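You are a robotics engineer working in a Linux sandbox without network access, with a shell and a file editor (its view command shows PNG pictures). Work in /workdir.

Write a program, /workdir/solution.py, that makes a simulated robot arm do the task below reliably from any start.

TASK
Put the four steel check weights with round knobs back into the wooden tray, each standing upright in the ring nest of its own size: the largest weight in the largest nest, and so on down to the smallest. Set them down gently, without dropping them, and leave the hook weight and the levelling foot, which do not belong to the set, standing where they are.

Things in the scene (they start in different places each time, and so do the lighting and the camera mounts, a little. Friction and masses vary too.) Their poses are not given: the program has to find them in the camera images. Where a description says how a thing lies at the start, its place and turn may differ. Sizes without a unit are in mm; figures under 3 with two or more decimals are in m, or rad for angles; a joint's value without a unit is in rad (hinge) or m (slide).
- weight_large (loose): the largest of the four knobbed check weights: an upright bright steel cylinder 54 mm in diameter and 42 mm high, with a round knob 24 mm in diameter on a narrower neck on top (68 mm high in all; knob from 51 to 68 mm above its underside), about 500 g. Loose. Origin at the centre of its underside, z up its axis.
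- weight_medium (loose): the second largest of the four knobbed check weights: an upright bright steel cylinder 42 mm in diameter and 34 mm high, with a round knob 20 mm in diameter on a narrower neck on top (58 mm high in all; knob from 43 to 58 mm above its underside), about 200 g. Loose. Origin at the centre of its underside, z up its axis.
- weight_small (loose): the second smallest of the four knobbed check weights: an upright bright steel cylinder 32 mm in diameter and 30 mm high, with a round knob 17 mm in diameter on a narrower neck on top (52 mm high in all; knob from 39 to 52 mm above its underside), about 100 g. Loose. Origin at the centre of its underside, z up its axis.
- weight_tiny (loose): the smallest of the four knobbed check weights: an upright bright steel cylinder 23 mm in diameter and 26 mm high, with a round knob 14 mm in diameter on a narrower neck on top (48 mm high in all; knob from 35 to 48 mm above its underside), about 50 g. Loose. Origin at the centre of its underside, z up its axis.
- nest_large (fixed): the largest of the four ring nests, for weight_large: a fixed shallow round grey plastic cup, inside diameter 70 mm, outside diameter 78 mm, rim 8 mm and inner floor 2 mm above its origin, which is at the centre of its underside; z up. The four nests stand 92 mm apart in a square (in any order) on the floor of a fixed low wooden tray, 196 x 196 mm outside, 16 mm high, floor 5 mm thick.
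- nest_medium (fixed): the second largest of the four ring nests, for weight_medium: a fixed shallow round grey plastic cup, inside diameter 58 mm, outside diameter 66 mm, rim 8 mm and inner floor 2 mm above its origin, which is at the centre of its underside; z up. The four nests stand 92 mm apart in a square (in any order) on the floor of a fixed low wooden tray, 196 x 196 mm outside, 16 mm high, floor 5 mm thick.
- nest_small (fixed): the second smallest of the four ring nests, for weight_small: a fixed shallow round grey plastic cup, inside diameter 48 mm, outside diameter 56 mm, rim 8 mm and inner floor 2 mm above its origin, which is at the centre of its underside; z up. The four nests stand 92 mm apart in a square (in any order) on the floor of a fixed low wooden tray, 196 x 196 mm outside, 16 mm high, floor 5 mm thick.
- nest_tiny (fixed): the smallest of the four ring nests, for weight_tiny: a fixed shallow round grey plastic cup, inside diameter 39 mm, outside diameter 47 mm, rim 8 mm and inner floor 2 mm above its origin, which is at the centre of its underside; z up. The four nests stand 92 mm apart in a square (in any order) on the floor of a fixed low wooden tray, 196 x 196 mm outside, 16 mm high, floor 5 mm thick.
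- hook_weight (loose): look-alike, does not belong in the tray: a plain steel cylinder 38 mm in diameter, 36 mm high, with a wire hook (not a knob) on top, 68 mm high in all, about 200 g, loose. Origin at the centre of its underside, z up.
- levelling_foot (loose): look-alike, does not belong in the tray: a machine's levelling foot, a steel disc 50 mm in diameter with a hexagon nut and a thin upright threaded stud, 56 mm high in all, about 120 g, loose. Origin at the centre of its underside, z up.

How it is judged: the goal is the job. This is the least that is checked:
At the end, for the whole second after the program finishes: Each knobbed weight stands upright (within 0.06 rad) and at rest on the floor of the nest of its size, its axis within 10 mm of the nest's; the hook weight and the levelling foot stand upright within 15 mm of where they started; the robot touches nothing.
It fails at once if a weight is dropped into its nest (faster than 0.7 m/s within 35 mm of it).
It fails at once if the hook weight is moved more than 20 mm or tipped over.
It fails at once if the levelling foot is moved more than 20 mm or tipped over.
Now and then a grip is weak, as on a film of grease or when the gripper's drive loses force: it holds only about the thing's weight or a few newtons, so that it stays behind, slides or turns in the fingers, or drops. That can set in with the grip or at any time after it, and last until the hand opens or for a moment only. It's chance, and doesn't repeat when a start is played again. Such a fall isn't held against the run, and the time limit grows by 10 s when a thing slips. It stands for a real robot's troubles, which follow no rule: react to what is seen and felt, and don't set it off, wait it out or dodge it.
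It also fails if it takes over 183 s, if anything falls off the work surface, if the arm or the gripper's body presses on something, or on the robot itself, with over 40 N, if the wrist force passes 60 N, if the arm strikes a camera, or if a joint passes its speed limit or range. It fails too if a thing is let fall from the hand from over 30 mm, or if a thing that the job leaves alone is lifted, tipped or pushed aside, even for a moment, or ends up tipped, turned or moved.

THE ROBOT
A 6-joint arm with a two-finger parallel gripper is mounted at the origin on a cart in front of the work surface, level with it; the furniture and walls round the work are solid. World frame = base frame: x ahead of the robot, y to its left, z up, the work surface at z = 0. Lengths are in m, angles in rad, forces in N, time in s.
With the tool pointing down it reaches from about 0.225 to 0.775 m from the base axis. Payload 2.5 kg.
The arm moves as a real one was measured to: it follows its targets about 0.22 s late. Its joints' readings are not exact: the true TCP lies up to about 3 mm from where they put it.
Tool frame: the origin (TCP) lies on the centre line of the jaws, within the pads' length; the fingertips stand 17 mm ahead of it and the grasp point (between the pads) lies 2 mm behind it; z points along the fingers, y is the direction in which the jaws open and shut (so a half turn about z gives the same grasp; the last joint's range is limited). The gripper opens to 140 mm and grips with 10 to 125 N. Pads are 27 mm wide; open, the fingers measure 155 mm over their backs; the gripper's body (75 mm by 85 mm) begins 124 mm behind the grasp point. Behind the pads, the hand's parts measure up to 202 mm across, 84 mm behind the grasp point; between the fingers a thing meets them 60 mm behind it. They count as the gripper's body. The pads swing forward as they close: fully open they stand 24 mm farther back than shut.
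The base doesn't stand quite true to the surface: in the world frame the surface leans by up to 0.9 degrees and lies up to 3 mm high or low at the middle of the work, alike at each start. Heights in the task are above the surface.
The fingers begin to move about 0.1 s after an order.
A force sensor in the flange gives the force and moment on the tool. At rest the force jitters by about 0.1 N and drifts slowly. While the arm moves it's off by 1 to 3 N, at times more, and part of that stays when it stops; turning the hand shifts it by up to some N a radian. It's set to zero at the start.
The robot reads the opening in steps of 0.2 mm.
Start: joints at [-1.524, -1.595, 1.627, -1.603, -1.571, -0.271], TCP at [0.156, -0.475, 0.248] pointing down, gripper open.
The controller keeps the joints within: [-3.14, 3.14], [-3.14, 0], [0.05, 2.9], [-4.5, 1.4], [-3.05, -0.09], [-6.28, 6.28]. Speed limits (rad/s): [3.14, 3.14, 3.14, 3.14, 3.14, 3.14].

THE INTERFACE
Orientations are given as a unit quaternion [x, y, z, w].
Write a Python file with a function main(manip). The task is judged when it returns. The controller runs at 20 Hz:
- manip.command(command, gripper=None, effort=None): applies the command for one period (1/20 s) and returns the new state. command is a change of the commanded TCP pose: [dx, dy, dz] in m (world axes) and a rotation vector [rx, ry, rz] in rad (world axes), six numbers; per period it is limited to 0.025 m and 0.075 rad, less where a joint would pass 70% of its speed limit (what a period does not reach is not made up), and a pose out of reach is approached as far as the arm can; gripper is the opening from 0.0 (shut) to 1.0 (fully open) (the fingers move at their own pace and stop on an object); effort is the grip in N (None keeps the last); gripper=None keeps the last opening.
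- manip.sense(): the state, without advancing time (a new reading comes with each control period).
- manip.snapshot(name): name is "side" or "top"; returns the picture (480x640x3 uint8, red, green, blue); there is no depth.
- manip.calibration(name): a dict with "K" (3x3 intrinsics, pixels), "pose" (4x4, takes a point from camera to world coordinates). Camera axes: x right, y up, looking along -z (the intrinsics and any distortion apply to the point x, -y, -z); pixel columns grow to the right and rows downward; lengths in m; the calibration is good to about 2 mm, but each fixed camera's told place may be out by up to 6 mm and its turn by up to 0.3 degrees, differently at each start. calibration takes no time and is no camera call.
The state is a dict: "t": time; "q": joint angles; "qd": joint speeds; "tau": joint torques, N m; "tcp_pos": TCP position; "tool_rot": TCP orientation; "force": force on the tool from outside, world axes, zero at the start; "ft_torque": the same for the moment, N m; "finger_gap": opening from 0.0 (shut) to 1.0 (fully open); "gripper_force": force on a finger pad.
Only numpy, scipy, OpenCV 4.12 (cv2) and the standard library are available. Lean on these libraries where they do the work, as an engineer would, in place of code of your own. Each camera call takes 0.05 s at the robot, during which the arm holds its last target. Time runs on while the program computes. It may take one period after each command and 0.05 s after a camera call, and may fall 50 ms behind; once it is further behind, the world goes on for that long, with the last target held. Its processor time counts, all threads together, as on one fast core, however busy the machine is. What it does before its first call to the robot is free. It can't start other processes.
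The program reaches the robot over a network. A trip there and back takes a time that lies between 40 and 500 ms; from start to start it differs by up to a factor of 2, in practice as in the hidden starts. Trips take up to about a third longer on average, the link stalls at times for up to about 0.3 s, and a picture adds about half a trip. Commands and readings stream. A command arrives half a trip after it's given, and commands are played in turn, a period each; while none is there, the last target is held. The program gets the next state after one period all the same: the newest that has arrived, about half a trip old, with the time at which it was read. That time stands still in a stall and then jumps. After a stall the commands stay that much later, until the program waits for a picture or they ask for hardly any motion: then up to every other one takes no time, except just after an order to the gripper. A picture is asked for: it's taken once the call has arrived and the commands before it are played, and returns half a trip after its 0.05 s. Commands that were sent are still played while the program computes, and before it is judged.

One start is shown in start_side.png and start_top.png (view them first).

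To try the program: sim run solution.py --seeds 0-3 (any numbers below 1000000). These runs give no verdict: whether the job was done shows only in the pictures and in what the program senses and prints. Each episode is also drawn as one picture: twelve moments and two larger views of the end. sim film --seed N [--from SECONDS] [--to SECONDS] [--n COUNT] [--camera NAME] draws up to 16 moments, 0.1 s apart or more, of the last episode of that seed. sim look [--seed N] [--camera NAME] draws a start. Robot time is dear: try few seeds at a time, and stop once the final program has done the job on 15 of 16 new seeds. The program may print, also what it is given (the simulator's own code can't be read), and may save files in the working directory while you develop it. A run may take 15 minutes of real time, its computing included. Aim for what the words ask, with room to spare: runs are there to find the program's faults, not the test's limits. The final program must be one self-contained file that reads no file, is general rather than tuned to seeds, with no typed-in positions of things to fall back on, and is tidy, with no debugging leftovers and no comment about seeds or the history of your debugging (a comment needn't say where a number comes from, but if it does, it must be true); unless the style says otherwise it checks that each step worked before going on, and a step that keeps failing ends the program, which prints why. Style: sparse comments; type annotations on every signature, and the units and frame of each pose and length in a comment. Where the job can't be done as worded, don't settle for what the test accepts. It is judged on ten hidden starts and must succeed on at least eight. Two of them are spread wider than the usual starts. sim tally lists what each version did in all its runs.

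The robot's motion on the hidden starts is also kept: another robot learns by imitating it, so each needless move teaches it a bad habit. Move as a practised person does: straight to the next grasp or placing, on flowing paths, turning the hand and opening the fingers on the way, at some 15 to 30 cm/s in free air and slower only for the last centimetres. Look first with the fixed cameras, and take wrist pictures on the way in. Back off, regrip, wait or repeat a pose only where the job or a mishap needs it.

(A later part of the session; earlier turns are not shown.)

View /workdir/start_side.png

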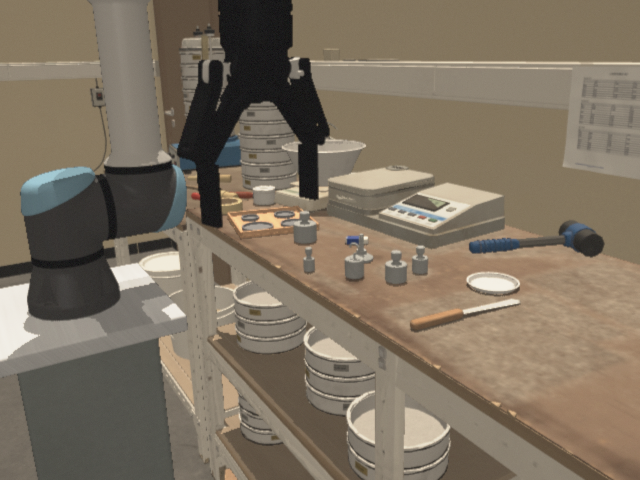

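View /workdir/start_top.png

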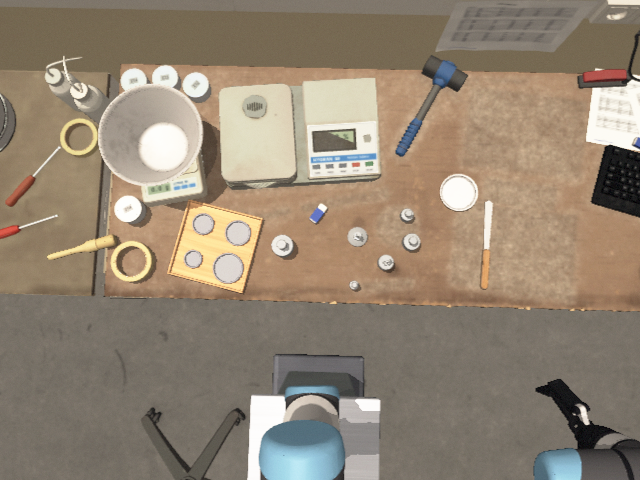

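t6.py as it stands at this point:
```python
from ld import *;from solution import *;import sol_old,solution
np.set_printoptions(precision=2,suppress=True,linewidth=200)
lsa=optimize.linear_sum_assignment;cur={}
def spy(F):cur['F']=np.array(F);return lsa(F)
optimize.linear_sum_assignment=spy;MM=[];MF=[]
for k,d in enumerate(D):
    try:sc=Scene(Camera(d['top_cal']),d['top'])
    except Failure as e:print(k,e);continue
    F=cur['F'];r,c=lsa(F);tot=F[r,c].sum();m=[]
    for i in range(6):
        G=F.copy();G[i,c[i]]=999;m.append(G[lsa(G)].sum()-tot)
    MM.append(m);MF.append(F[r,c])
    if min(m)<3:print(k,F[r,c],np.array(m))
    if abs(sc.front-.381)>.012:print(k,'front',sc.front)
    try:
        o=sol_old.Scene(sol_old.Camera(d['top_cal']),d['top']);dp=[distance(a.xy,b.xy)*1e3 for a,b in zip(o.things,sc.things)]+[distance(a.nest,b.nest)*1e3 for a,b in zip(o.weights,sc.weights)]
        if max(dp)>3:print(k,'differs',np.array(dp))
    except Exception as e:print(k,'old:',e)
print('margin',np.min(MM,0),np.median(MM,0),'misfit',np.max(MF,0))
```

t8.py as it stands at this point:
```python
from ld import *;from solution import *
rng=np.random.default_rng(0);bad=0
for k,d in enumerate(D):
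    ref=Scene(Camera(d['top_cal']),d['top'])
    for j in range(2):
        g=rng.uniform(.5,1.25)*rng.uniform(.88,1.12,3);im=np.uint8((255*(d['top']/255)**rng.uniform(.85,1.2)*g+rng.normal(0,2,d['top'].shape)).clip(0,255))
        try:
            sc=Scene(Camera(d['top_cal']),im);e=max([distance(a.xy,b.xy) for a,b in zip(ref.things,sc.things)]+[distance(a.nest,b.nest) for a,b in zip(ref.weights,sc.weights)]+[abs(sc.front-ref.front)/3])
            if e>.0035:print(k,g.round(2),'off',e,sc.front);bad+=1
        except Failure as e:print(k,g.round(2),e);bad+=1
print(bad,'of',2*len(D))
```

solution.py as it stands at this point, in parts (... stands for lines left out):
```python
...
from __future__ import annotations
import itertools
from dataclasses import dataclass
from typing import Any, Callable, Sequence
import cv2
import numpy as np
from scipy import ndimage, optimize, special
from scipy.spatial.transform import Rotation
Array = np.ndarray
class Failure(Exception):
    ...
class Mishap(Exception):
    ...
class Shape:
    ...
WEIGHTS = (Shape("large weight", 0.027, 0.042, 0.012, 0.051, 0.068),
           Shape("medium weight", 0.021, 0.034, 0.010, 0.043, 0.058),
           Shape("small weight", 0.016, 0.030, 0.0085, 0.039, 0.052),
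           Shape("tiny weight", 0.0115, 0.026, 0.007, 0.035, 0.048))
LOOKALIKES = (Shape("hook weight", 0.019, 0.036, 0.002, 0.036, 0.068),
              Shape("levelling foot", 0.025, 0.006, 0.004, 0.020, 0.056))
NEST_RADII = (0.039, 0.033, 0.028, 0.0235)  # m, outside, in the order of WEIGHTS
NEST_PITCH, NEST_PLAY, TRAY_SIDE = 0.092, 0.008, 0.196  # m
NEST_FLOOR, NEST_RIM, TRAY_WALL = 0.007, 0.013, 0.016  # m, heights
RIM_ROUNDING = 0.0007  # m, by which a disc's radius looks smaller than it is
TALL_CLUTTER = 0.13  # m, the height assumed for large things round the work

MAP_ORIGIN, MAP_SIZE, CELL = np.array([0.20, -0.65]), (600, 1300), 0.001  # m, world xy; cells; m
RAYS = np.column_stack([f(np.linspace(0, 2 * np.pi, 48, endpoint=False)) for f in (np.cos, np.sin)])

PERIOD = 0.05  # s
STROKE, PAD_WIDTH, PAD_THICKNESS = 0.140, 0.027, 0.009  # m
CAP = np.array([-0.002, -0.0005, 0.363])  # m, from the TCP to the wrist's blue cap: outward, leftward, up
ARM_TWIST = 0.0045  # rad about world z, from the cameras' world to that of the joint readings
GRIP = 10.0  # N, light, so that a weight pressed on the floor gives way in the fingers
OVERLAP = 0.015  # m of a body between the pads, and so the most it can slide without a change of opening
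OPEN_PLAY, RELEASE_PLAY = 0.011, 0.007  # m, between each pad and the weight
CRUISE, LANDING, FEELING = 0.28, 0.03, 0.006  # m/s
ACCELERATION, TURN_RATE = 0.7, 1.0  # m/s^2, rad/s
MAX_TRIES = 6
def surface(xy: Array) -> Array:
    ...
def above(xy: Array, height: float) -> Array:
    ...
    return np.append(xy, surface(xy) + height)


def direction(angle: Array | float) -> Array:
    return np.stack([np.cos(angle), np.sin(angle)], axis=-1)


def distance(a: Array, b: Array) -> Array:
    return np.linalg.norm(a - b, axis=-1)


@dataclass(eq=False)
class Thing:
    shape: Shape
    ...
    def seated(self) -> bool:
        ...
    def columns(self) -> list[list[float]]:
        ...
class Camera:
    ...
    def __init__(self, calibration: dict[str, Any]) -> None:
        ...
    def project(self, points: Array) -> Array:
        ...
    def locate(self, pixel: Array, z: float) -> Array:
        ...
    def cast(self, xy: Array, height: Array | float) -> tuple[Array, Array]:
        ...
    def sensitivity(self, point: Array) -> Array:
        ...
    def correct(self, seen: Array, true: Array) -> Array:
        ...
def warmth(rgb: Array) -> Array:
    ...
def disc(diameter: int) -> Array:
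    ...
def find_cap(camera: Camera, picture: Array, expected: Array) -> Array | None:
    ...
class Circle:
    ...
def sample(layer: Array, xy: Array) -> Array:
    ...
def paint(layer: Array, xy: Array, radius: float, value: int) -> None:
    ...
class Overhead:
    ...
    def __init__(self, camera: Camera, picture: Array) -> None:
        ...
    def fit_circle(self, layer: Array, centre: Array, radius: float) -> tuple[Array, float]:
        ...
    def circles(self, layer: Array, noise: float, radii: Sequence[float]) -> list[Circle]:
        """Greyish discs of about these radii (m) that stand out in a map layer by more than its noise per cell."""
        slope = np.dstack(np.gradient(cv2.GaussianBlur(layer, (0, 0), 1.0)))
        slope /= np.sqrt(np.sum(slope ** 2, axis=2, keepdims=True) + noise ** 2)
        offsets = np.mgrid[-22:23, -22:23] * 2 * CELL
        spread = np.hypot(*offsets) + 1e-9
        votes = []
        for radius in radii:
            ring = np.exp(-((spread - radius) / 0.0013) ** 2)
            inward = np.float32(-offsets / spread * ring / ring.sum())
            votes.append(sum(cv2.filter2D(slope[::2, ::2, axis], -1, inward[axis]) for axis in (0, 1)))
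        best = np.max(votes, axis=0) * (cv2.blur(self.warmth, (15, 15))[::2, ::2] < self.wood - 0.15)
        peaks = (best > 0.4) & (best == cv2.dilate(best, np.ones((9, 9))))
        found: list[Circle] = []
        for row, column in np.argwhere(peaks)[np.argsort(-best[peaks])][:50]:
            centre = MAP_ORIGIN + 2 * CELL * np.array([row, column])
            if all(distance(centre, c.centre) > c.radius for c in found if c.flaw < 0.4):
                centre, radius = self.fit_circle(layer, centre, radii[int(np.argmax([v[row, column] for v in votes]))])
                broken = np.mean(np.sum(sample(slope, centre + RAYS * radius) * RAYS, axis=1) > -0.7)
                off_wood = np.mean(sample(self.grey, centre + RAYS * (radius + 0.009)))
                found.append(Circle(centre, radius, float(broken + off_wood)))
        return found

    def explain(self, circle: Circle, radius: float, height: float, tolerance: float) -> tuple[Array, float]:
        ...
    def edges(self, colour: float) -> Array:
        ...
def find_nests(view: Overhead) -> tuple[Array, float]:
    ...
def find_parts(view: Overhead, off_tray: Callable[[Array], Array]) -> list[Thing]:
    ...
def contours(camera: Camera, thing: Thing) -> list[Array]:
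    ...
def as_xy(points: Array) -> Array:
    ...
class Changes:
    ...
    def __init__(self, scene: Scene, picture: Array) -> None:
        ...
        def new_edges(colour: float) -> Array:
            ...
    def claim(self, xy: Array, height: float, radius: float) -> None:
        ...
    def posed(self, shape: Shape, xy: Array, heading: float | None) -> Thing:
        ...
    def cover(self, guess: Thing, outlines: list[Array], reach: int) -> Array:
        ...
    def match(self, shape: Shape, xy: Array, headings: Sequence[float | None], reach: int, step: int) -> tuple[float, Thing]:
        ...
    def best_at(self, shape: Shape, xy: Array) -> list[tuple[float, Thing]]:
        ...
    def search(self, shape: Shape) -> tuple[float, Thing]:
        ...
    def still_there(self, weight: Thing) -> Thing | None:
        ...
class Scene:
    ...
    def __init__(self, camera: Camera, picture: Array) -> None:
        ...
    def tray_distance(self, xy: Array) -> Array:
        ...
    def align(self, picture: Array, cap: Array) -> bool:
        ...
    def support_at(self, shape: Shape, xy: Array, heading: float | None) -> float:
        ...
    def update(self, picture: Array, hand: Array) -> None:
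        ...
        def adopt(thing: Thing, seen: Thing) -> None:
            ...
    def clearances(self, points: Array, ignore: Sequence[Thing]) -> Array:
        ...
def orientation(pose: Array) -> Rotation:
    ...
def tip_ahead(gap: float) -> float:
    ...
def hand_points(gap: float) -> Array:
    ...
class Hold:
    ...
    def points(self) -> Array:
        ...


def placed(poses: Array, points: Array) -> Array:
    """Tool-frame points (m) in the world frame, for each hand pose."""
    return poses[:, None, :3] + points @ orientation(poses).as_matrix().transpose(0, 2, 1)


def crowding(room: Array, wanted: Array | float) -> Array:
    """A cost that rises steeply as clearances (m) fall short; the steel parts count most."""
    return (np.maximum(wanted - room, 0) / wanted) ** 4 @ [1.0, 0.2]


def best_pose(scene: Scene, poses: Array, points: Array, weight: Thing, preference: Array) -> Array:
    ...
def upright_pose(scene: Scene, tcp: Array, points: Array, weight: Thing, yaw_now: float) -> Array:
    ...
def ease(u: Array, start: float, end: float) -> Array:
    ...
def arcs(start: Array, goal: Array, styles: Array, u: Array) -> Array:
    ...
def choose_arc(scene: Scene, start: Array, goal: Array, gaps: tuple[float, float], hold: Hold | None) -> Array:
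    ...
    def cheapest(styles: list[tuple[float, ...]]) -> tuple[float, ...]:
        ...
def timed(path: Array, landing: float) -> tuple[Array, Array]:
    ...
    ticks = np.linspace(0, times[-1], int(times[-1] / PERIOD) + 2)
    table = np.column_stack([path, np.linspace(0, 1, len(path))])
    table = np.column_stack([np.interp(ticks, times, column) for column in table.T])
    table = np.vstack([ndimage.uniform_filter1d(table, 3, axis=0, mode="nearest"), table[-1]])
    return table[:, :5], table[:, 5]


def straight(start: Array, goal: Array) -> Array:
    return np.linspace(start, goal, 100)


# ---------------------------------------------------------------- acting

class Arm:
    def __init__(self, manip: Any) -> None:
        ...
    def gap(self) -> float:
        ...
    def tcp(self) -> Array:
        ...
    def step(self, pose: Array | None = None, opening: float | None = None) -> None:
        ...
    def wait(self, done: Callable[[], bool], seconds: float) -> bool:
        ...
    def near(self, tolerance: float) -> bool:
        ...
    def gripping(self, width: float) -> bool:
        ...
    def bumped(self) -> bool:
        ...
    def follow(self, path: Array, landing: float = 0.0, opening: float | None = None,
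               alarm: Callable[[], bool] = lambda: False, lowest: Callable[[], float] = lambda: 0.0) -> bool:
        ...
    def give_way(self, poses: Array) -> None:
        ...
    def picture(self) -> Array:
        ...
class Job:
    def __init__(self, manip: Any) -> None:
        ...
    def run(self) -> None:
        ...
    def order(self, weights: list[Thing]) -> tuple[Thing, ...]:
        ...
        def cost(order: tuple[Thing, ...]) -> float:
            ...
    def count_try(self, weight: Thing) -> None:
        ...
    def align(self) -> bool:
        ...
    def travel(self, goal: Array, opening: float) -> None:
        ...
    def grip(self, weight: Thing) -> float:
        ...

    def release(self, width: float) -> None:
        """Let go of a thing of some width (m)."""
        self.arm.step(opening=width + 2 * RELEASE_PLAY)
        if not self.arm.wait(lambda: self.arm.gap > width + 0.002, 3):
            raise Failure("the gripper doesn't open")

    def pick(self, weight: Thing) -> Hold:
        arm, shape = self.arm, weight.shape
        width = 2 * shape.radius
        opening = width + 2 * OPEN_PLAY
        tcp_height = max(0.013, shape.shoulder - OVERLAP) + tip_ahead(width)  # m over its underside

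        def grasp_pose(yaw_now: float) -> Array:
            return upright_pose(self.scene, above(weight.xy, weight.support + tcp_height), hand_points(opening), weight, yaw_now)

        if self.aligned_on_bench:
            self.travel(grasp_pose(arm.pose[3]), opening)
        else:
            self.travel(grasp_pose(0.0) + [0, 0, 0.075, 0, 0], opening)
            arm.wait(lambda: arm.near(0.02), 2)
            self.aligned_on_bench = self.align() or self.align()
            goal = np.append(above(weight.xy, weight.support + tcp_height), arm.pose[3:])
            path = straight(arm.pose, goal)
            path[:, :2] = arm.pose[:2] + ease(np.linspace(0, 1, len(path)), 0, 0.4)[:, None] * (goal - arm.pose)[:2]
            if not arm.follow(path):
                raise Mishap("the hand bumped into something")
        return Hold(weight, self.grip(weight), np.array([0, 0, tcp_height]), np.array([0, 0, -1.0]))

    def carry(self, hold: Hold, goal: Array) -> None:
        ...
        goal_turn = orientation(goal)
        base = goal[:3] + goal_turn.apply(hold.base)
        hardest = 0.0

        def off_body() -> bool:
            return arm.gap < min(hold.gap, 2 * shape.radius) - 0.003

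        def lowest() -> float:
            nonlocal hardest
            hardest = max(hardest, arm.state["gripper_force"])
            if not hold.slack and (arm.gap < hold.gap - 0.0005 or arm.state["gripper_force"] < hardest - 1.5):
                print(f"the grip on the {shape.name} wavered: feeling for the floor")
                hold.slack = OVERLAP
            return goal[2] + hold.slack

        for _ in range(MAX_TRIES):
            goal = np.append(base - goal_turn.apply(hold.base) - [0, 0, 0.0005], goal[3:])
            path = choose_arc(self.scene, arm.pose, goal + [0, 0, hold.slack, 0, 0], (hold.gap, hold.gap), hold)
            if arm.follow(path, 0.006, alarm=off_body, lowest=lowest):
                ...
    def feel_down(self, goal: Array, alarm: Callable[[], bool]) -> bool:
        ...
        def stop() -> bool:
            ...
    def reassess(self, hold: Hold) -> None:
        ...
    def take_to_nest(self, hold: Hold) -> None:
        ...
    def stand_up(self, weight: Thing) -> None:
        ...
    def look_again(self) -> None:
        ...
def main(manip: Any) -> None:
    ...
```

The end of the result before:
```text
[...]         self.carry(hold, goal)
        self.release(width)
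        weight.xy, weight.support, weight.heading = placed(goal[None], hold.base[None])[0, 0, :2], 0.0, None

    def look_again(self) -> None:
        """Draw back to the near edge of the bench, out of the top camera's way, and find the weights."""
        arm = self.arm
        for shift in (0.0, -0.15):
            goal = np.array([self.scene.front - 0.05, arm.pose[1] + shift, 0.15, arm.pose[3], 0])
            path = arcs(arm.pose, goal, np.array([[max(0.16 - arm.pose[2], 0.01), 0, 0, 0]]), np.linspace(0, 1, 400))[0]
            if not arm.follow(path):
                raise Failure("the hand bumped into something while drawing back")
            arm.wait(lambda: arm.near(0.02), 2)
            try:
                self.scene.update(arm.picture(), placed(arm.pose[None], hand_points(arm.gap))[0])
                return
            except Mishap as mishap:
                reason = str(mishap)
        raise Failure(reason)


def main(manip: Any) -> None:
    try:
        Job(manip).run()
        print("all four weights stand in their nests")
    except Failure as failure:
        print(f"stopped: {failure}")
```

```bash
cd /workdir; python3 - <<'E'
s=open('solution.py').read()
def rep(a,b,n=1):
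    global s
    assert s.count(a)==n,(s.count(a),a);s=s.replace(a,b)
rep("        def lowest() -> float:\n            nonlocal","        def watch_grip() -> bool:\n            nonlocal")
rep("            return goal[2] + hold.slack\n","            return off_body()\n")
rep("alarm=off_body, lowest=lowest):","alarm=watch_grip, lowest=lambda: goal[2] + hold.slack):")
rep("""            if not hold.slack and (arm.gap < hold.gap - 0.0005 or arm.state["gripper_force"] < hardest - 1.5):
""","""            wavering = arm.gap < hold.gap - 0.0005 or arm.state["gripper_force"] < hardest - 1.5
            if wavering and not hold.slack:
""")
rep("wavered: feeling for the floor","wavered")
rep("""                off_wood = np.mean(sample(self.grey, centre + RAYS * (radius + 0.009)))
""","""                inside, around = (sample(self.warmth, centre + RAYS * r) for r in (0.7 * radius, radius + 0.009))
                off_wood = np.mean(around < min(self.wood - 0.25, np.median(inside) + 0.15))
""")
rep("RAYS = np.column_stack([f(np.linspace(0, 2 * np.pi, 48, endpoint=False)) for f in (np.cos, np.sin)])\n","RAYS = np.array([(np.cos(a), np.sin(a)) for a in np.linspace(0, 2 * np.pi, 48, endpoint=False)])\n")
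rep('''def straight(start: Array, goal: Array) -> Array:
    return np.linspace(start, goal, 100)
''','''def descent(start: Array, goal: Array) -> Array:
    """A path down between two hand poses that takes up their sideways offset early."""
    path = np.linspace(start, goal, 100)
    path[:, :2] = start[:2] + ease(np.linspace(0, 1, 100), 0, 0.4)[:, None] * (goal - start)[:2]
    return path
''')
rep("""            path = straight(arm.pose, goal)
            path[:, :2] = arm.pose[:2] + ease(np.linspace(0, 1, len(path)), 0, 0.4)[:, None] * (goal - arm.pose)[:2]
            if not arm.follow(path):
""","""            if not arm.follow(descent(arm.pose, goal)):
""")
rep("    def pick(self, weight: Thing) -> Hold:\n","    def pick(self, weight: Thing) -> Hold:\n        \"\"\"Grip a standing weight; the first approach includes a picture to align camera and arm.\"\"\"\n")
rep("def crowding(room: Array, wanted: Array | float)","def crowding(room: Array, wanted: Array)")
rep('''def distance(a: Array, b: Array) -> Array:
''','''def distance(a: Array, b: Array) -> Array:
''')
open('solution.py','w').write(s)
E
python3 t6.py; python3 t8.py; awk 'length>125{print FNR": "length}' solution.py; sed -n '1,/^# -* planning/p' solution.py
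```

```text
25 old: the medium weight isn't to be seen
34 [0.   0.01 0.   0.   0.02 0.61] [13.52 12.5   8.66  2.76  9.98 14.99]
52 [0.   0.08 0.02 3.96 0.05 0.4 ] [ 8.5  15.21 14.54  2.53  7.3   9.85]
57 [0.12 0.01 0.   0.49 0.18 0.87] [ 9.46 12.27 11.6   2.3  19.5   9.14]
68 old: the large weight isn't to be seen
margin [8.5  7.58 4.69 2.3  6.54 6.54] [10.47 16.27 11.74  5.94 16.61 13.55] misfit [1.5  0.77 0.64 3.96 0.56 9.41]
8 [1.27 1.13 1.13] the tray's four nests aren't to be seen
38 [1.31 1.22 1.32] the tray's four nests aren't to be seen
45 [1.36 1.14 1.3 ] the tray's four nests aren't to be seen
3 of 152
288: 132
343: 126
444: 128
524: 128
826: 129
934: 127
943: 127
"""Put the four knobbed check weights back into their nests.

Lengths are in m, angles in rad, forces in N. "xy" is a place in the world frame and a "height" is
measured from the work surface. A hand pose is [x, y, z, yaw, tilt]: the TCP in the world frame, and
the downward tool leant by tilt about its jaw axis, then turned by yaw about world z.
"""
from __future__ import annotations

import itertools
from dataclasses import dataclass
from typing import Any, Callable, Sequence

import cv2
import numpy as np
from scipy import ndimage, optimize, special
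from scipy.spatial.transform import Rotation

Array = np.ndarray


class Failure(Exception):
    """The job can't be finished."""


class Mishap(Exception):
    """A step went wrong; the scene needs a new look."""


@dataclass(frozen=True)
class Shape:
    """A round body with a narrower top. Lengths in m, measured from its axis and underside."""
    name: str
    radius: float
    shoulder: float
    top_radius: float
    top_from: float
    height: float


WEIGHTS = (Shape("large weight", 0.027, 0.042, 0.012, 0.051, 0.068),
           Shape("medium weight", 0.021, 0.034, 0.010, 0.043, 0.058),
           Shape("small weight", 0.016, 0.030, 0.0085, 0.039, 0.052),
           Shape("tiny weight", 0.0115, 0.026, 0.007, 0.035, 0.048))
LOOKALIKES = (Shape("hook weight", 0.019, 0.036, 0.002, 0.036, 0.068),
              Shape("levelling foot", 0.025, 0.006, 0.004, 0.020, 0.056))
NEST_RADII = (0.039, 0.033, 0.028, 0.0235)  # m, outside, in the order of WEIGHTS
NEST_PITCH, NEST_PLAY, TRAY_SIDE = 0.092, 0.008, 0.196  # m
NEST_FLOOR, NEST_RIM, TRAY_WALL = 0.007, 0.013, 0.016  # m, heights
RIM_ROUNDING = 0.0007  # m, by which a disc's radius looks smaller than it is
TALL_CLUTTER = 0.13  # m, the height assumed for large things round the work

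MAP_ORIGIN, MAP_SIZE, CELL = np.array([0.20, -0.65]), (600, 1300), 0.001  # m, world xy; cells; m
RAYS = np.array([(np.cos(a), np.sin(a)) for a in np.linspace(0, 2 * np.pi, 48, endpoint=False)])

PERIOD = 0.05  # s
STROKE, PAD_WIDTH, PAD_THICKNESS = 0.140, 0.027, 0.009  # m
CAP = np.array([-0.002, -0.0005, 0.363])  # m, from the TCP to the wrist's blue cap: outward, leftward, up
ARM_TWIST = 0.0045  # rad about world z, from the cameras' world to that of the joint readings
GRIP = 10.0  # N, light, so that a weight pressed on the floor gives way in the fingers
OVERLAP = 0.015  # m of a body between the pads, and so the most it can slide without a change of opening
OPEN_PLAY, RELEASE_PLAY = 0.011, 0.007  # m, between each pad and the weight
CRUISE, LANDING, FEELING = 0.28, 0.03, 0.006  # m/s
ACCELERATION, TURN_RATE = 0.7, 1.0  # m/s^2, rad/s
MAX_TRIES = 6


def surface(xy: Array) -> Array:
    """World z (m) of the work surface at xy; its lean was measured by touch."""
    return 0.0015 + 0.0088 * (xy[..., 0] - 0.45) + 0.005 * (xy[..., 1] + 0.06)


def above(xy: Array, height: float) -> Array:
    """The world point (m) at a height (m) over xy."""
    return np.append(xy, surface(xy) + height)


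def direction(angle: Array | float) -> Array:
    return np.stack([np.cos(angle), np.sin(angle)], axis=-1)


def distance(a: Array, b: Array) -> Array:
    return np.linalg.norm(a - b, axis=-1)


@dataclass(eq=False)
class Thing:
    shape: Shape
    xy: Array  # m, the middle of its body
    support: float = 0.0  # m, the height of what it rests on
    heading: float | None = None  # rad from world x to the knob end, if it lies on its side
    nest: Array | None = None  # m, xy of the nest it belongs in
    felt_floor: bool = False  # it was set down, and met the floor of its nest at the right height
    tries: int = 0

    def seated(self) -> bool:
        leeway = NEST_PLAY * (1.5 if self.felt_floor else 0.7)
        return self.heading is None and bool(distance(self.xy, self.nest) < leeway)

    def columns(self) -> list[list[float]]:
        """Upright cylinders that enclose it: world x, y, radius and top height, in m."""
        s = self.shape
        if self.heading is None:
            return [[*self.xy, s.radius, self.support + s.height]]
        knob = self.xy + direction(self.heading) * ((s.top_from + s.height - s.shoulder) / 2)
        return [[*self.xy, np.hypot(s.radius, s.shoulder / 2), self.support + 2 * s.radius],
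                [*knob, 1.3 * s.top_radius, self.support + s.radius + s.top_radius]]


# ---------------------------------------------------------------- seeing

class Camera:
    """The top camera, with a running estimate of the error in its told pose."""

    def __init__(self, calibration: dict[str, Any]) -> None:
        self.K = np.asarray(calibration["K"], float)
        pose = np.asarray(calibration["pose"], float)
        self.rot = Rotation.from_euler("z", ARM_TWIST).as_matrix() @ pose[:3, :3]  # camera to world
        self.pos = pose[:3, 3]  # m, world
        self.covariance = np.diag([0.0035] * 3 + [0.002, 0.002, 0.003]) ** 2  # shift (m) and turn (rad), world axes

    def project(self, points: Array) -> Array:
        """World points (m) to pixels."""
        p = ((points - self.pos) @ self.rot * [1, -1, -1]) @ self.K.T
        return p[..., :2] / p[..., 2:]

    def locate(self, pixel: Array, z: float) -> Array:
        """The world point (m) at world z (m) that a pixel shows."""
        ray = self.rot @ (np.linalg.solve(self.K, [*pixel, 1]) * [1, -1, -1])
        return self.pos + ray * (z - self.pos[2]) / ray[2]

    def cast(self, xy: Array, height: Array | float) -> tuple[Array, Array]:
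        """The xy on the surface behind points at a height (m) over xy, and their enlargement."""
        drop = self.pos[2] - surface(xy)
        scale = np.asarray(drop / (drop - height))
        return self.pos[:2] + (xy - self.pos[:2]) * scale[..., None], scale

    def sensitivity(self, point: Array) -> Array:
        """How the xy found for a world point (m) moves with the camera's shift and turn."""
        ray = point - self.pos
        motion = np.hstack([np.eye(3), np.cross(np.eye(3), ray).T])
        return motion[:2] - np.outer(ray[:2] / ray[2], motion[2])

    def correct(self, seen: Array, true: Array) -> Array:
        """Kalman update from a world point (m) as seen and as known; returns the shift and turn."""
        h = self.sensitivity(seen)
        gain = self.covariance @ h.T @ np.linalg.inv(h @ self.covariance @ h.T + 0.0008 ** 2 * np.eye(2))
        change = gain @ (true - seen)[:2]
        self.covariance = self.covariance - gain @ h @ self.covariance
        self.pos = self.pos + change[:3]
        self.rot = Rotation.from_rotvec(change[3:]).as_matrix() @ self.rot
        return change


def warmth(rgb: Array) -> Array:
    """Log of red over blue: high on wood, low on steel and grey plastic, alike in light and shade."""
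    return np.log((rgb[..., 0] + 4.0) / (rgb[..., 2] + 4.0))


def disc(diameter: int) -> Array:
    return cv2.getStructuringElement(cv2.MORPH_ELLIPSE, (diameter, diameter))


def find_cap(camera: Camera, picture: Array, expected: Array) -> Array | None:
    """Where the wrist's blue cap is seen (world, m), near the world point (m) expected."""
    tint = np.float32(warmth(picture))
    own = np.median(cv2.getRectSubPix(tint, (15, 15), tuple(camera.project(expected))))
    blue = cv2.morphologyEx(np.uint8(tint < own + 0.13), cv2.MORPH_OPEN, disc(21))
    _, _, stats, centres = cv2.connectedComponentsWithStats(blue)
    metres_per_pixel = (camera.pos[2] - expected[2]) / camera.K[0, 0]
    for area, centre in zip(stats[1:, cv2.CC_STAT_AREA], centres[1:]):
        seen = camera.locate(centre, expected[2])
        if distance(seen, expected) < 0.02 and 0.036 < np.sqrt(area / np.pi) * metres_per_pixel < 0.041:
            return seen
    return None


@dataclass
class Circle:
    """A round outline as it appears on the surface; world xy and radius in m."""
    centre: Array
    radius: float
    flaw: float  # 0 for a whole circle with wood all round it


def sample(layer: Array, xy: Array) -> Array:
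    """A map layer's values at the cells nearest to xy."""
    cells = np.rint((xy - MAP_ORIGIN) / CELL).astype(int)
    return layer[cells[..., 0].clip(0, MAP_SIZE[0] - 1), cells[..., 1].clip(0, MAP_SIZE[1] - 1)]


def paint(layer: Array, xy: Array, radius: float, value: int) -> None:
    """Fill a circle (m) in a map layer."""
    row, column = np.rint((xy - MAP_ORIGIN) / CELL).astype(int)
    cv2.circle(layer, (int(column), int(row)), int(radius / CELL), value, -1)


class Overhead:
    """A top picture laid out as a map of the surface: rows along world x, columns along world y."""

    def __init__(self, camera: Camera, picture: Array) -> None:
        self.camera = camera
        corners = np.array([[0, 0], [0, 1], [1, 1], [1, 0]]) * MAP_SIZE
        pixels = camera.project(np.array([above(MAP_ORIGIN + c * CELL, 0) for c in corners]))
        warp = cv2.getPerspectiveTransform(np.float32(pixels), np.float32(corners[:, ::-1]))
        self.rgb = cv2.warpPerspective(np.float32(picture), warp, MAP_SIZE[::-1], borderMode=cv2.BORDER_REPLICATE)
        self.warmth = cv2.GaussianBlur(warmth(self.rgb), (0, 0), 1.0)
        self.wood = float(np.percentile(self.warmth[::4, ::4], 80))
        self.grey = np.uint8(self.warmth < self.wood - 0.25)

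    def fit_circle(self, layer: Array, centre: Array, radius: float) -> tuple[Array, float]:
        """Refine a circle (m) to where a map layer falls most steeply on the way out of it."""
        steps = radius + np.arange(-0.004, 0.0041, 0.00025)
        cells = np.float32((centre + RAYS[:, None] * steps[:, None] - MAP_ORIGIN) / CELL)
        fall = -np.gradient(cv2.remap(layer, cells[..., 1], cells[..., 0], cv2.INTER_LINEAR), axis=1)
        peak = (fall - 0.6 * fall.max(axis=1, keepdims=True)).clip(0) + 1e-12
        points = centre + RAYS * (peak @ steps / peak.sum(axis=1))[:, None]
        best = optimize.least_squares(lambda p: distance(points, p[:2]) - p[2], [*centre, radius],
                                      loss="cauchy", f_scale=0.0005, x_scale=0.001, max_nfev=20)
        return best.x[:2], best.x[2]

    def circles(self, layer: Array, noise: float, radii: Sequence[float]) -> list[Circle]:
        """Greyish discs of about these radii (m) that stand out in a map layer by more than its noise per cell."""
        slope = np.dstack(np.gradient(cv2.GaussianBlur(layer, (0, 0), 1.0)))
        slope /= np.sqrt(np.sum(slope ** 2, axis=2, keepdims=True) + noise ** 2)
        offsets = np.mgrid[-22:23, -22:23] * 2 * CELL
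        spread = np.hypot(*offsets) + 1e-9
        votes = []
        for radius in radii:
            ring = np.exp(-((spread - radius) / 0.0013) ** 2)
            inward = np.float32(-offsets / spread * ring / ring.sum())
            votes.append(sum(cv2.filter2D(slope[::2, ::2, axis], -1, inward[axis]) for axis in (0, 1)))
        best = np.max(votes, axis=0) * (cv2.blur(self.warmth, (15, 15))[::2, ::2] < self.wood - 0.15)
        peaks = (best > 0.4) & (best == cv2.dilate(best, np.ones((9, 9))))
        found: list[Circle] = []
        for row, column in np.argwhere(peaks)[np.argsort(-best[peaks])][:50]:
            centre = MAP_ORIGIN + 2 * CELL * np.array([row, column])
            if all(distance(centre, c.centre) > c.radius for c in found if c.flaw < 0.4):
                centre, radius = self.fit_circle(layer, centre, radii[int(np.argmax([v[row, column] for v in votes]))])
                broken = np.mean(np.sum(sample(slope, centre + RAYS * radius) * RAYS, axis=1) > -0.7)
                inside, around = (sample(self.warmth, centre + RAYS * r) for r in (0.7 * radius, radius + 0.009))
                off_wood = np.mean(around < min(self.wood - 0.25, np.median(inside) + 0.15))
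                found.append(Circle(centre, radius, float(broken + off_wood)))
        return found

    def explain(self, circle: Circle, radius: float, height: float, tolerance: float) -> tuple[Array, float]:
        """Read a circle as a level disc at a height (all in m): its xy, and a misfit near 0 if its size suits."""
        xy = self.camera.locate(self.camera.project(above(circle.centre, 0)), surface(circle.centre) + height)[:2]
        excess = circle.radius / self.camera.cast(xy, height)[1] + RIM_ROUNDING - radius
        return xy, float((excess / tolerance) ** 2 + 12 * circle.flaw)

    def edges(self, colour: float) -> Array:
        """Per cell, a complex number of up to unit size that points to brighter and, weighted by colour, greyer."""
        blue = -np.log(1.08 - self.rgb[..., 2] / 255)  # spreads the highlights out again
        along_x, along_y = np.gradient(cv2.GaussianBlur(blue, (0, 0), 0.8) - colour * self.warmth)
        field = along_x + 1j * along_y
        return field / np.sqrt(np.abs(field) ** 2 + 0.035 ** 2)


def find_nests(view: Overhead) -> tuple[Array, float]:
    """The nests' xy, largest first, and the tray's turn about world z (rad)."""
    circles = view.circles(-view.warmth, 0.006, NEST_RADII)
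    options = []
    for radius in NEST_RADII:
        fits = [view.explain(c, radius, NEST_RIM - 0.003, 0.0008) for c in circles]
        options.append([f for f in fits if f[1] < 16])
    squares = []
    for choice in itertools.product(*options):
        seen = np.array([xy for xy, _ in choice])
        spokes = (seen - seen.mean(axis=0)) @ [1, 1j]
        turn = np.angle(-np.sum(spokes ** 4)) / 4
        corners = turn + np.pi / 4 + np.pi / 2 * np.rint((np.angle(spokes) - turn - np.pi / 4) / (np.pi / 2))
        square = seen.mean(axis=0) + direction(corners) * NEST_PITCH / np.sqrt(2)
        if distance(square, seen).max() < 0.004:
            squares.append((sum(misfit for _, misfit in choice), square, turn))
    if not squares:
        raise Failure("the tray's four nests aren't to be seen")
    return min(squares, key=lambda s: s[0])[1:]


def find_parts(view: Overhead, off_tray: Callable[[Array], Array]) -> list[Thing]:
    """The weights and the look-alikes, told apart by the sizes of their bright top faces."""
    shapes = WEIGHTS + LOOKALIKES
    blue = view.rgb[..., 2].copy()
    circles = view.circles(blue, 2.0, [s.radius * (1 + s.shoulder / view.camera.pos[2]) for s in shapes])
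    circles = [c for c in circles if off_tray(c.centre)]
    if len(circles) < len(shapes):
        raise Failure("too few round steel parts are to be seen")
    faces = np.array([sample(blue, c.centre + np.vstack([RAYS * share for share in (0.2, 0.45, 0.7)]) * c.radius) for c in circles])
    featureless = 5 * (1 - faces.std(axis=1) / faces.mean(axis=1) / 0.07).clip(0)
    places, misfits = [], []
    for shape in shapes:
        tolerance = 0.3 * min(abs(shape.radius - s.radius) for s in shapes if s is not shape)
        xy, misfit = zip(*(view.explain(c, shape.radius, shape.shoulder, tolerance) for c in circles))
        places.append(xy)
        misfits.append(misfit + featureless * (shape in WEIGHTS))
    things = []
    for row, k in zip(*optimize.linear_sum_assignment(misfits)):
        if misfits[row][k] > 13:
            raise Failure(f"the {shapes[row].name} isn't to be seen")
        things.append(Thing(shapes[row], places[row][k]))
    return things


def contours(camera: Camera, thing: Thing) -> list[Array]:
    """The outlines of a weight's body and knob on the map, anticlockwise, as x + iy (world, m)."""
    s = thing.shape
    ring = RAYS[::2]
    if thing.heading is None:
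        parts = [camera.cast(thing.xy + ring * r, thing.support + z)[0]
                 for r, z in ((s.radius, s.shoulder), (s.top_radius, s.height - 0.004))]
    else:
        axis, across = direction(thing.heading), direction(thing.heading + np.pi / 2)
        parts = [np.vstack([camera.cast(thing.xy + axis * (z - s.shoulder / 2) + across * ring[:, :1] * r,
                                        thing.support + s.radius + ring[:, 1] * r)[0] for z in ends])
                 for r, ends in ((s.radius, (0, s.shoulder)), (s.top_radius, (s.top_from, s.height)))]
    outlines = []
    for part, count in zip(parts, (40, 16)):
        hull = cv2.convexHull(np.float32(part))[:, 0] @ [1, 1j]
        hull = np.append(hull, hull[0])
        run = np.append(0, np.cumsum(np.abs(np.diff(hull))))
        outlines.append(np.interp(np.linspace(0, run[-1], count, endpoint=False), run, hull))
    return outlines


def as_xy(points: Array) -> Array:
    return np.stack([points.real, points.imag], axis=-1)


class Changes:
    """What a later top picture shows that the bare scene didn't."""

    def __init__(self, scene: Scene, picture: Array) -> None:
        self.scene = scene
        view, first = Overhead(scene.camera, picture), Overhead(scene.camera, scene.first_picture)
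        known = scene.first_places == 0

        def new_edges(colour: float) -> Array:
            edges = view.edges(colour)
            return edges * (1 - known * ((edges * first.edges(colour).conj()).real / (np.abs(edges) ** 2 + 1e-6)).clip(0, 1))

        self.top_edges, self.side_edges = new_edges(0.0), new_edges(6.0)
        greyer = np.where(known, first.warmth - view.warmth > 0.18, view.grey > 0)
        altered = cv2.morphologyEx(cv2.blur(np.abs(view.rgb - first.rgb).mean(axis=2), (3, 3)), cv2.MORPH_CLOSE, disc(11)) > 6
        shadow = (view.rgb[..., 2] < first.rgb[..., 2]) & (cv2.blur(np.abs(self.top_edges), (9, 9)) < 0.4)
        on_wood = ~known | (first.grey == 0)
        self.steel = np.float32(np.select([greyer, on_wood, altered & ~shadow], [1, -1, 0.6], -0.3))
        self.steel[:int((scene.front - MAP_ORIGIN[0]) / CELL)] = -0.3

    def claim(self, xy: Array, height: float, radius: float) -> None:
        """Take a known round thing (m) out of the search."""
        paint(self.steel, self.scene.camera.cast(xy, height)[0], radius, -1)

    def posed(self, shape: Shape, xy: Array, heading: float | None) -> Thing:
        return Thing(shape, xy, self.scene.support_at(shape, xy, heading), heading)

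    def cover(self, guess: Thing, outlines: list[Array], reach: int) -> Array:
        """How well steel fills a weight's outlines, for every shift of up to reach cells."""
        s, half = guess.shape, 75
        corner = np.rint((guess.xy - MAP_ORIGIN) / CELL) - half
        if guess.heading is None:
            foot = self.scene.camera.cast(guess.xy, guess.support)[0] @ [1, 1j]
            outlines = [np.append(outlines[0], outlines[0] - outlines[0].mean() + foot)]
        mask = np.zeros((2 * half + 1, 2 * half + 1), np.float32)
        for outline in outlines:
            cells = np.int32(((as_xy(outline) - MAP_ORIGIN) / CELL - corner)[:, ::-1] + 0.5)
            cv2.fillConvexPoly(mask, cv2.convexHull(cells), 1)
        window = cv2.getRectSubPix(self.steel, (2 * (half + reach) + 1,) * 2, tuple(corner[::-1] + half))
        area = 2 * (s.radius * s.shoulder + s.top_radius * (s.height - s.shoulder)) / CELL ** 2
        return cv2.matchTemplate(window, mask, cv2.TM_CCORR) / area

    def match(self, shape: Shape, xy: Array, headings: Sequence[float | None], reach: int, step: int) -> tuple[float, Thing]:
        """The best score and place of a weight, on a grid round xy; reach and step in cells."""
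        offsets = np.arange(-reach, reach + 1, step) * CELL
        shifts = np.array(list(itertools.product(offsets, offsets)))[:, None]
        results = []
        for heading in headings:
            guess = self.posed(shape, xy, heading)
            outlines = contours(self.scene.camera, guess)
            rim = as_xy(np.concatenate(outlines)) + shifts
            inward = np.sign(np.concatenate([1j * (np.roll(c, -1) - np.roll(c, 1)) for c in outlines]))
            scores = self.cover(guess, outlines, reach)[::step, ::step].ravel()
            if heading is None:
                along = sample(self.top_edges, rim) * inward.conj()
                scores += 1.3 * (along.real.clip(0) ** 4 / (np.abs(along) ** 2 + 1e-6)).mean(axis=1)
            else:
                along = sample(self.side_edges, rim) * inward.conj()
                scores += (along.real ** 4 / (np.abs(along) ** 2 + 1e-6)).mean(axis=1)
                flank = as_xy(0.65 * outlines[0] + 0.35 * outlines[0].mean()) + shifts  # its shading runs across the axis
                scores -= 0.6 * (sample(self.top_edges, flank) ** 2 * np.exp(-2j * heading)).real.mean(axis=1)
            results.append((float(scores.max()), xy + shifts[scores.argmax(), 0], heading))
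        score, xy, heading = max(results, key=lambda r: r[0])
        return score, self.posed(shape, xy, heading)

    def best_at(self, shape: Shape, xy: Array) -> list[tuple[float, Thing]]:
        """The best score and place of a weight near xy: standing, and lying."""
        results = []
        for headings in ([None], np.linspace(0, 2 * np.pi, 24, endpoint=False)):
            rough = self.match(shape, xy, headings, 30, 3)[1]
            nearby = [None] if rough.heading is None else rough.heading + np.linspace(-0.25, 0.25, 11)
            results.append(self.match(shape, rough.xy, nearby, 4, 1))
        return results

    def search(self, shape: Shape) -> tuple[float, Thing]:
        """The best score and place of a weight anywhere on the bench."""
        busy = cv2.blur(self.steel.clip(0) * (1 + np.abs(self.top_edges)), (25, 25)) * (self.scene.tall_distance > 0)
        results = []
        while not results or (len(results) < 10 and busy.max() > 0.3):
            spot = MAP_ORIGIN + np.array(np.unravel_index(busy.argmax(), MAP_SIZE)) * CELL
            paint(busy, spot, 0.035, 0)
            results += self.best_at(shape, spot)
        return max(results, key=lambda r: r[0])

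    def still_there(self, weight: Thing) -> Thing | None:
        """The weight as seen, if it stands where it was left."""
        score, seen = self.match(weight.shape, weight.xy, [None], 8, 1)
        if weight.felt_floor:
            return seen if score > 0.45 else None
        return seen if score > max(0.6 if weight.support else 1.0, self.best_at(weight.shape, weight.xy)[1][0]) else None


class Scene:
    """Where everything is, as far as the top camera tells."""

    def __init__(self, camera: Camera, picture: Array) -> None:
        self.camera, self.first_picture = camera, picture
        view = Overhead(camera, picture)
        nests, self.tray_turn = find_nests(view)
        self.tray = nests.mean(axis=0)  # m, xy
        self.things = find_parts(view, lambda xy: self.tray_distance(xy) > 0)
        self.weights = self.things[:len(WEIGHTS)]
        for weight, nest in zip(self.weights, nests):
            weight.nest = nest

        self.first_places = np.zeros(MAP_SIZE, np.uint8)
        for thing in self.things:
            paint(self.first_places, camera.cast(thing.xy, thing.shape.shoulder / 2)[0], thing.shape.radius + 0.012, 1)
        redness = cv2.blur(np.log((view.rgb[..., 0] + 4) / (view.rgb[..., 1] + 4)), (5, 5))
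        rows = np.median(redness, axis=1)
        front_row = int(np.argmax(rows[10:] - rows[:-10])) + 5
        self.front = MAP_ORIGIN[0] + front_row * CELL  # m, world x of the bench's near edge
        not_bench = (redness < np.percentile(redness[::4, ::4], 80) - 0.125) | (view.warmth > view.wood + 0.3)
        clutter = np.uint8(not_bench > self.first_places)
        clutter[:front_row + 10] = 0
        tray_corners = self.tray + direction(self.tray_turn + np.pi / 4 * np.arange(1, 8, 2)) * (TRAY_SIDE / np.sqrt(2) + 0.006)
        cv2.fillConvexPoly(clutter, np.int32((tray_corners - MAP_ORIGIN)[:, ::-1] / CELL), 0)
        low, tall = (cv2.morphologyEx(clutter, cv2.MORPH_OPEN, np.ones((n, n))) for n in (7, 45))
        self.low_distance, self.tall_distance = (cv2.distanceTransform(1 - m, cv2.DIST_L2, 5) * CELL for m in (low, tall))

    def tray_distance(self, xy: Array) -> Array:
        """How far (m) xy lies outside the tray."""
        axes = direction(self.tray_turn + np.array([0, np.pi / 2]))
        local = np.abs((xy - self.tray) @ axes.T)
        return np.maximum(np.maximum(local[..., 0], local[..., 1]) - TRAY_SIDE / 2, 0)

    def align(self, picture: Array, cap: Array) -> bool:
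        """Bring camera and places into line with the arm, whose cap is at a known world point (m)."""
        seen = find_cap(self.camera, picture, cap)
        if seen is None:
            return False
        change = self.camera.correct(seen, cap)
        for xy in [self.tray] + [t.xy for t in self.things] + [w.nest for w in self.weights]:
            xy += self.camera.sensitivity(above(xy, 0.02)) @ change
        return True

    def support_at(self, shape: Shape, xy: Array, heading: float | None) -> float:
        """The height (m) at which a weight rests at xy, standing or lying at a heading (rad)."""
        if self.tray_distance(xy) > 0:
            return 0.0
        fits_in = [distance(xy, w.nest) < w.shape.radius + NEST_PLAY + 0.001 - shape.radius for w in self.weights]
        return NEST_FLOOR if heading is None and any(fits_in) else NEST_RIM - 0.002

    def update(self, picture: Array, hand: Array) -> None:
        """Find every weight again; hand holds world points (m) of the gripper, which may be in view."""
        changes = Changes(self, picture)
        for point in hand:
            changes.claim(point[:2], point[2], 0.02)

        def adopt(thing: Thing, seen: Thing) -> None:
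            thing.xy, thing.heading, thing.support = seen.xy, seen.heading, seen.support
            for x, y, radius, top in thing.columns():
                changes.claim(np.array([x, y]), (thing.support + top) / 2, radius + 0.005)

        missing = []
        for thing in self.things[len(WEIGHTS):] + self.weights:
            seen = thing if thing.nest is None else changes.still_there(thing)
            if seen:
                adopt(thing, seen)
            else:
                thing.felt_floor = False
                missing.append(thing)
        for weight in missing:
            score, seen = changes.search(weight.shape)
            if score < 0.6:
                raise Mishap(f"the {weight.shape.name} isn't to be seen")
            adopt(weight, seen)

    def clearances(self, points: Array, ignore: Sequence[Thing]) -> Array:
        """For sets of world points (m), the room (m) to the steel parts and to everything else."""
        xy = points[..., :2]
        x, y, height = (np.float32(a) for a in (xy[..., 0], xy[..., 1], points[..., 2] - surface(xy)))
        steel = np.ones_like(height)
        for cx, cy, radius, top in np.float32([c for t in self.things if t not in ignore for c in t.columns()]):
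            steel = np.minimum(steel, np.maximum(np.sqrt((x - cx) ** 2 + (y - cy) ** 2) - radius, height - top))
        low = np.maximum(np.minimum(sample(self.low_distance, xy), self.tray_distance(xy)), height - TRAY_WALL)
        tall = np.maximum(sample(self.tall_distance, xy), height - TALL_CLUTTER)
        return np.stack([steel.min(axis=-1), np.minimum(np.minimum(low, tall), height).min(axis=-1)], axis=-1)


# ---------------------------------------------------------------- planning
```

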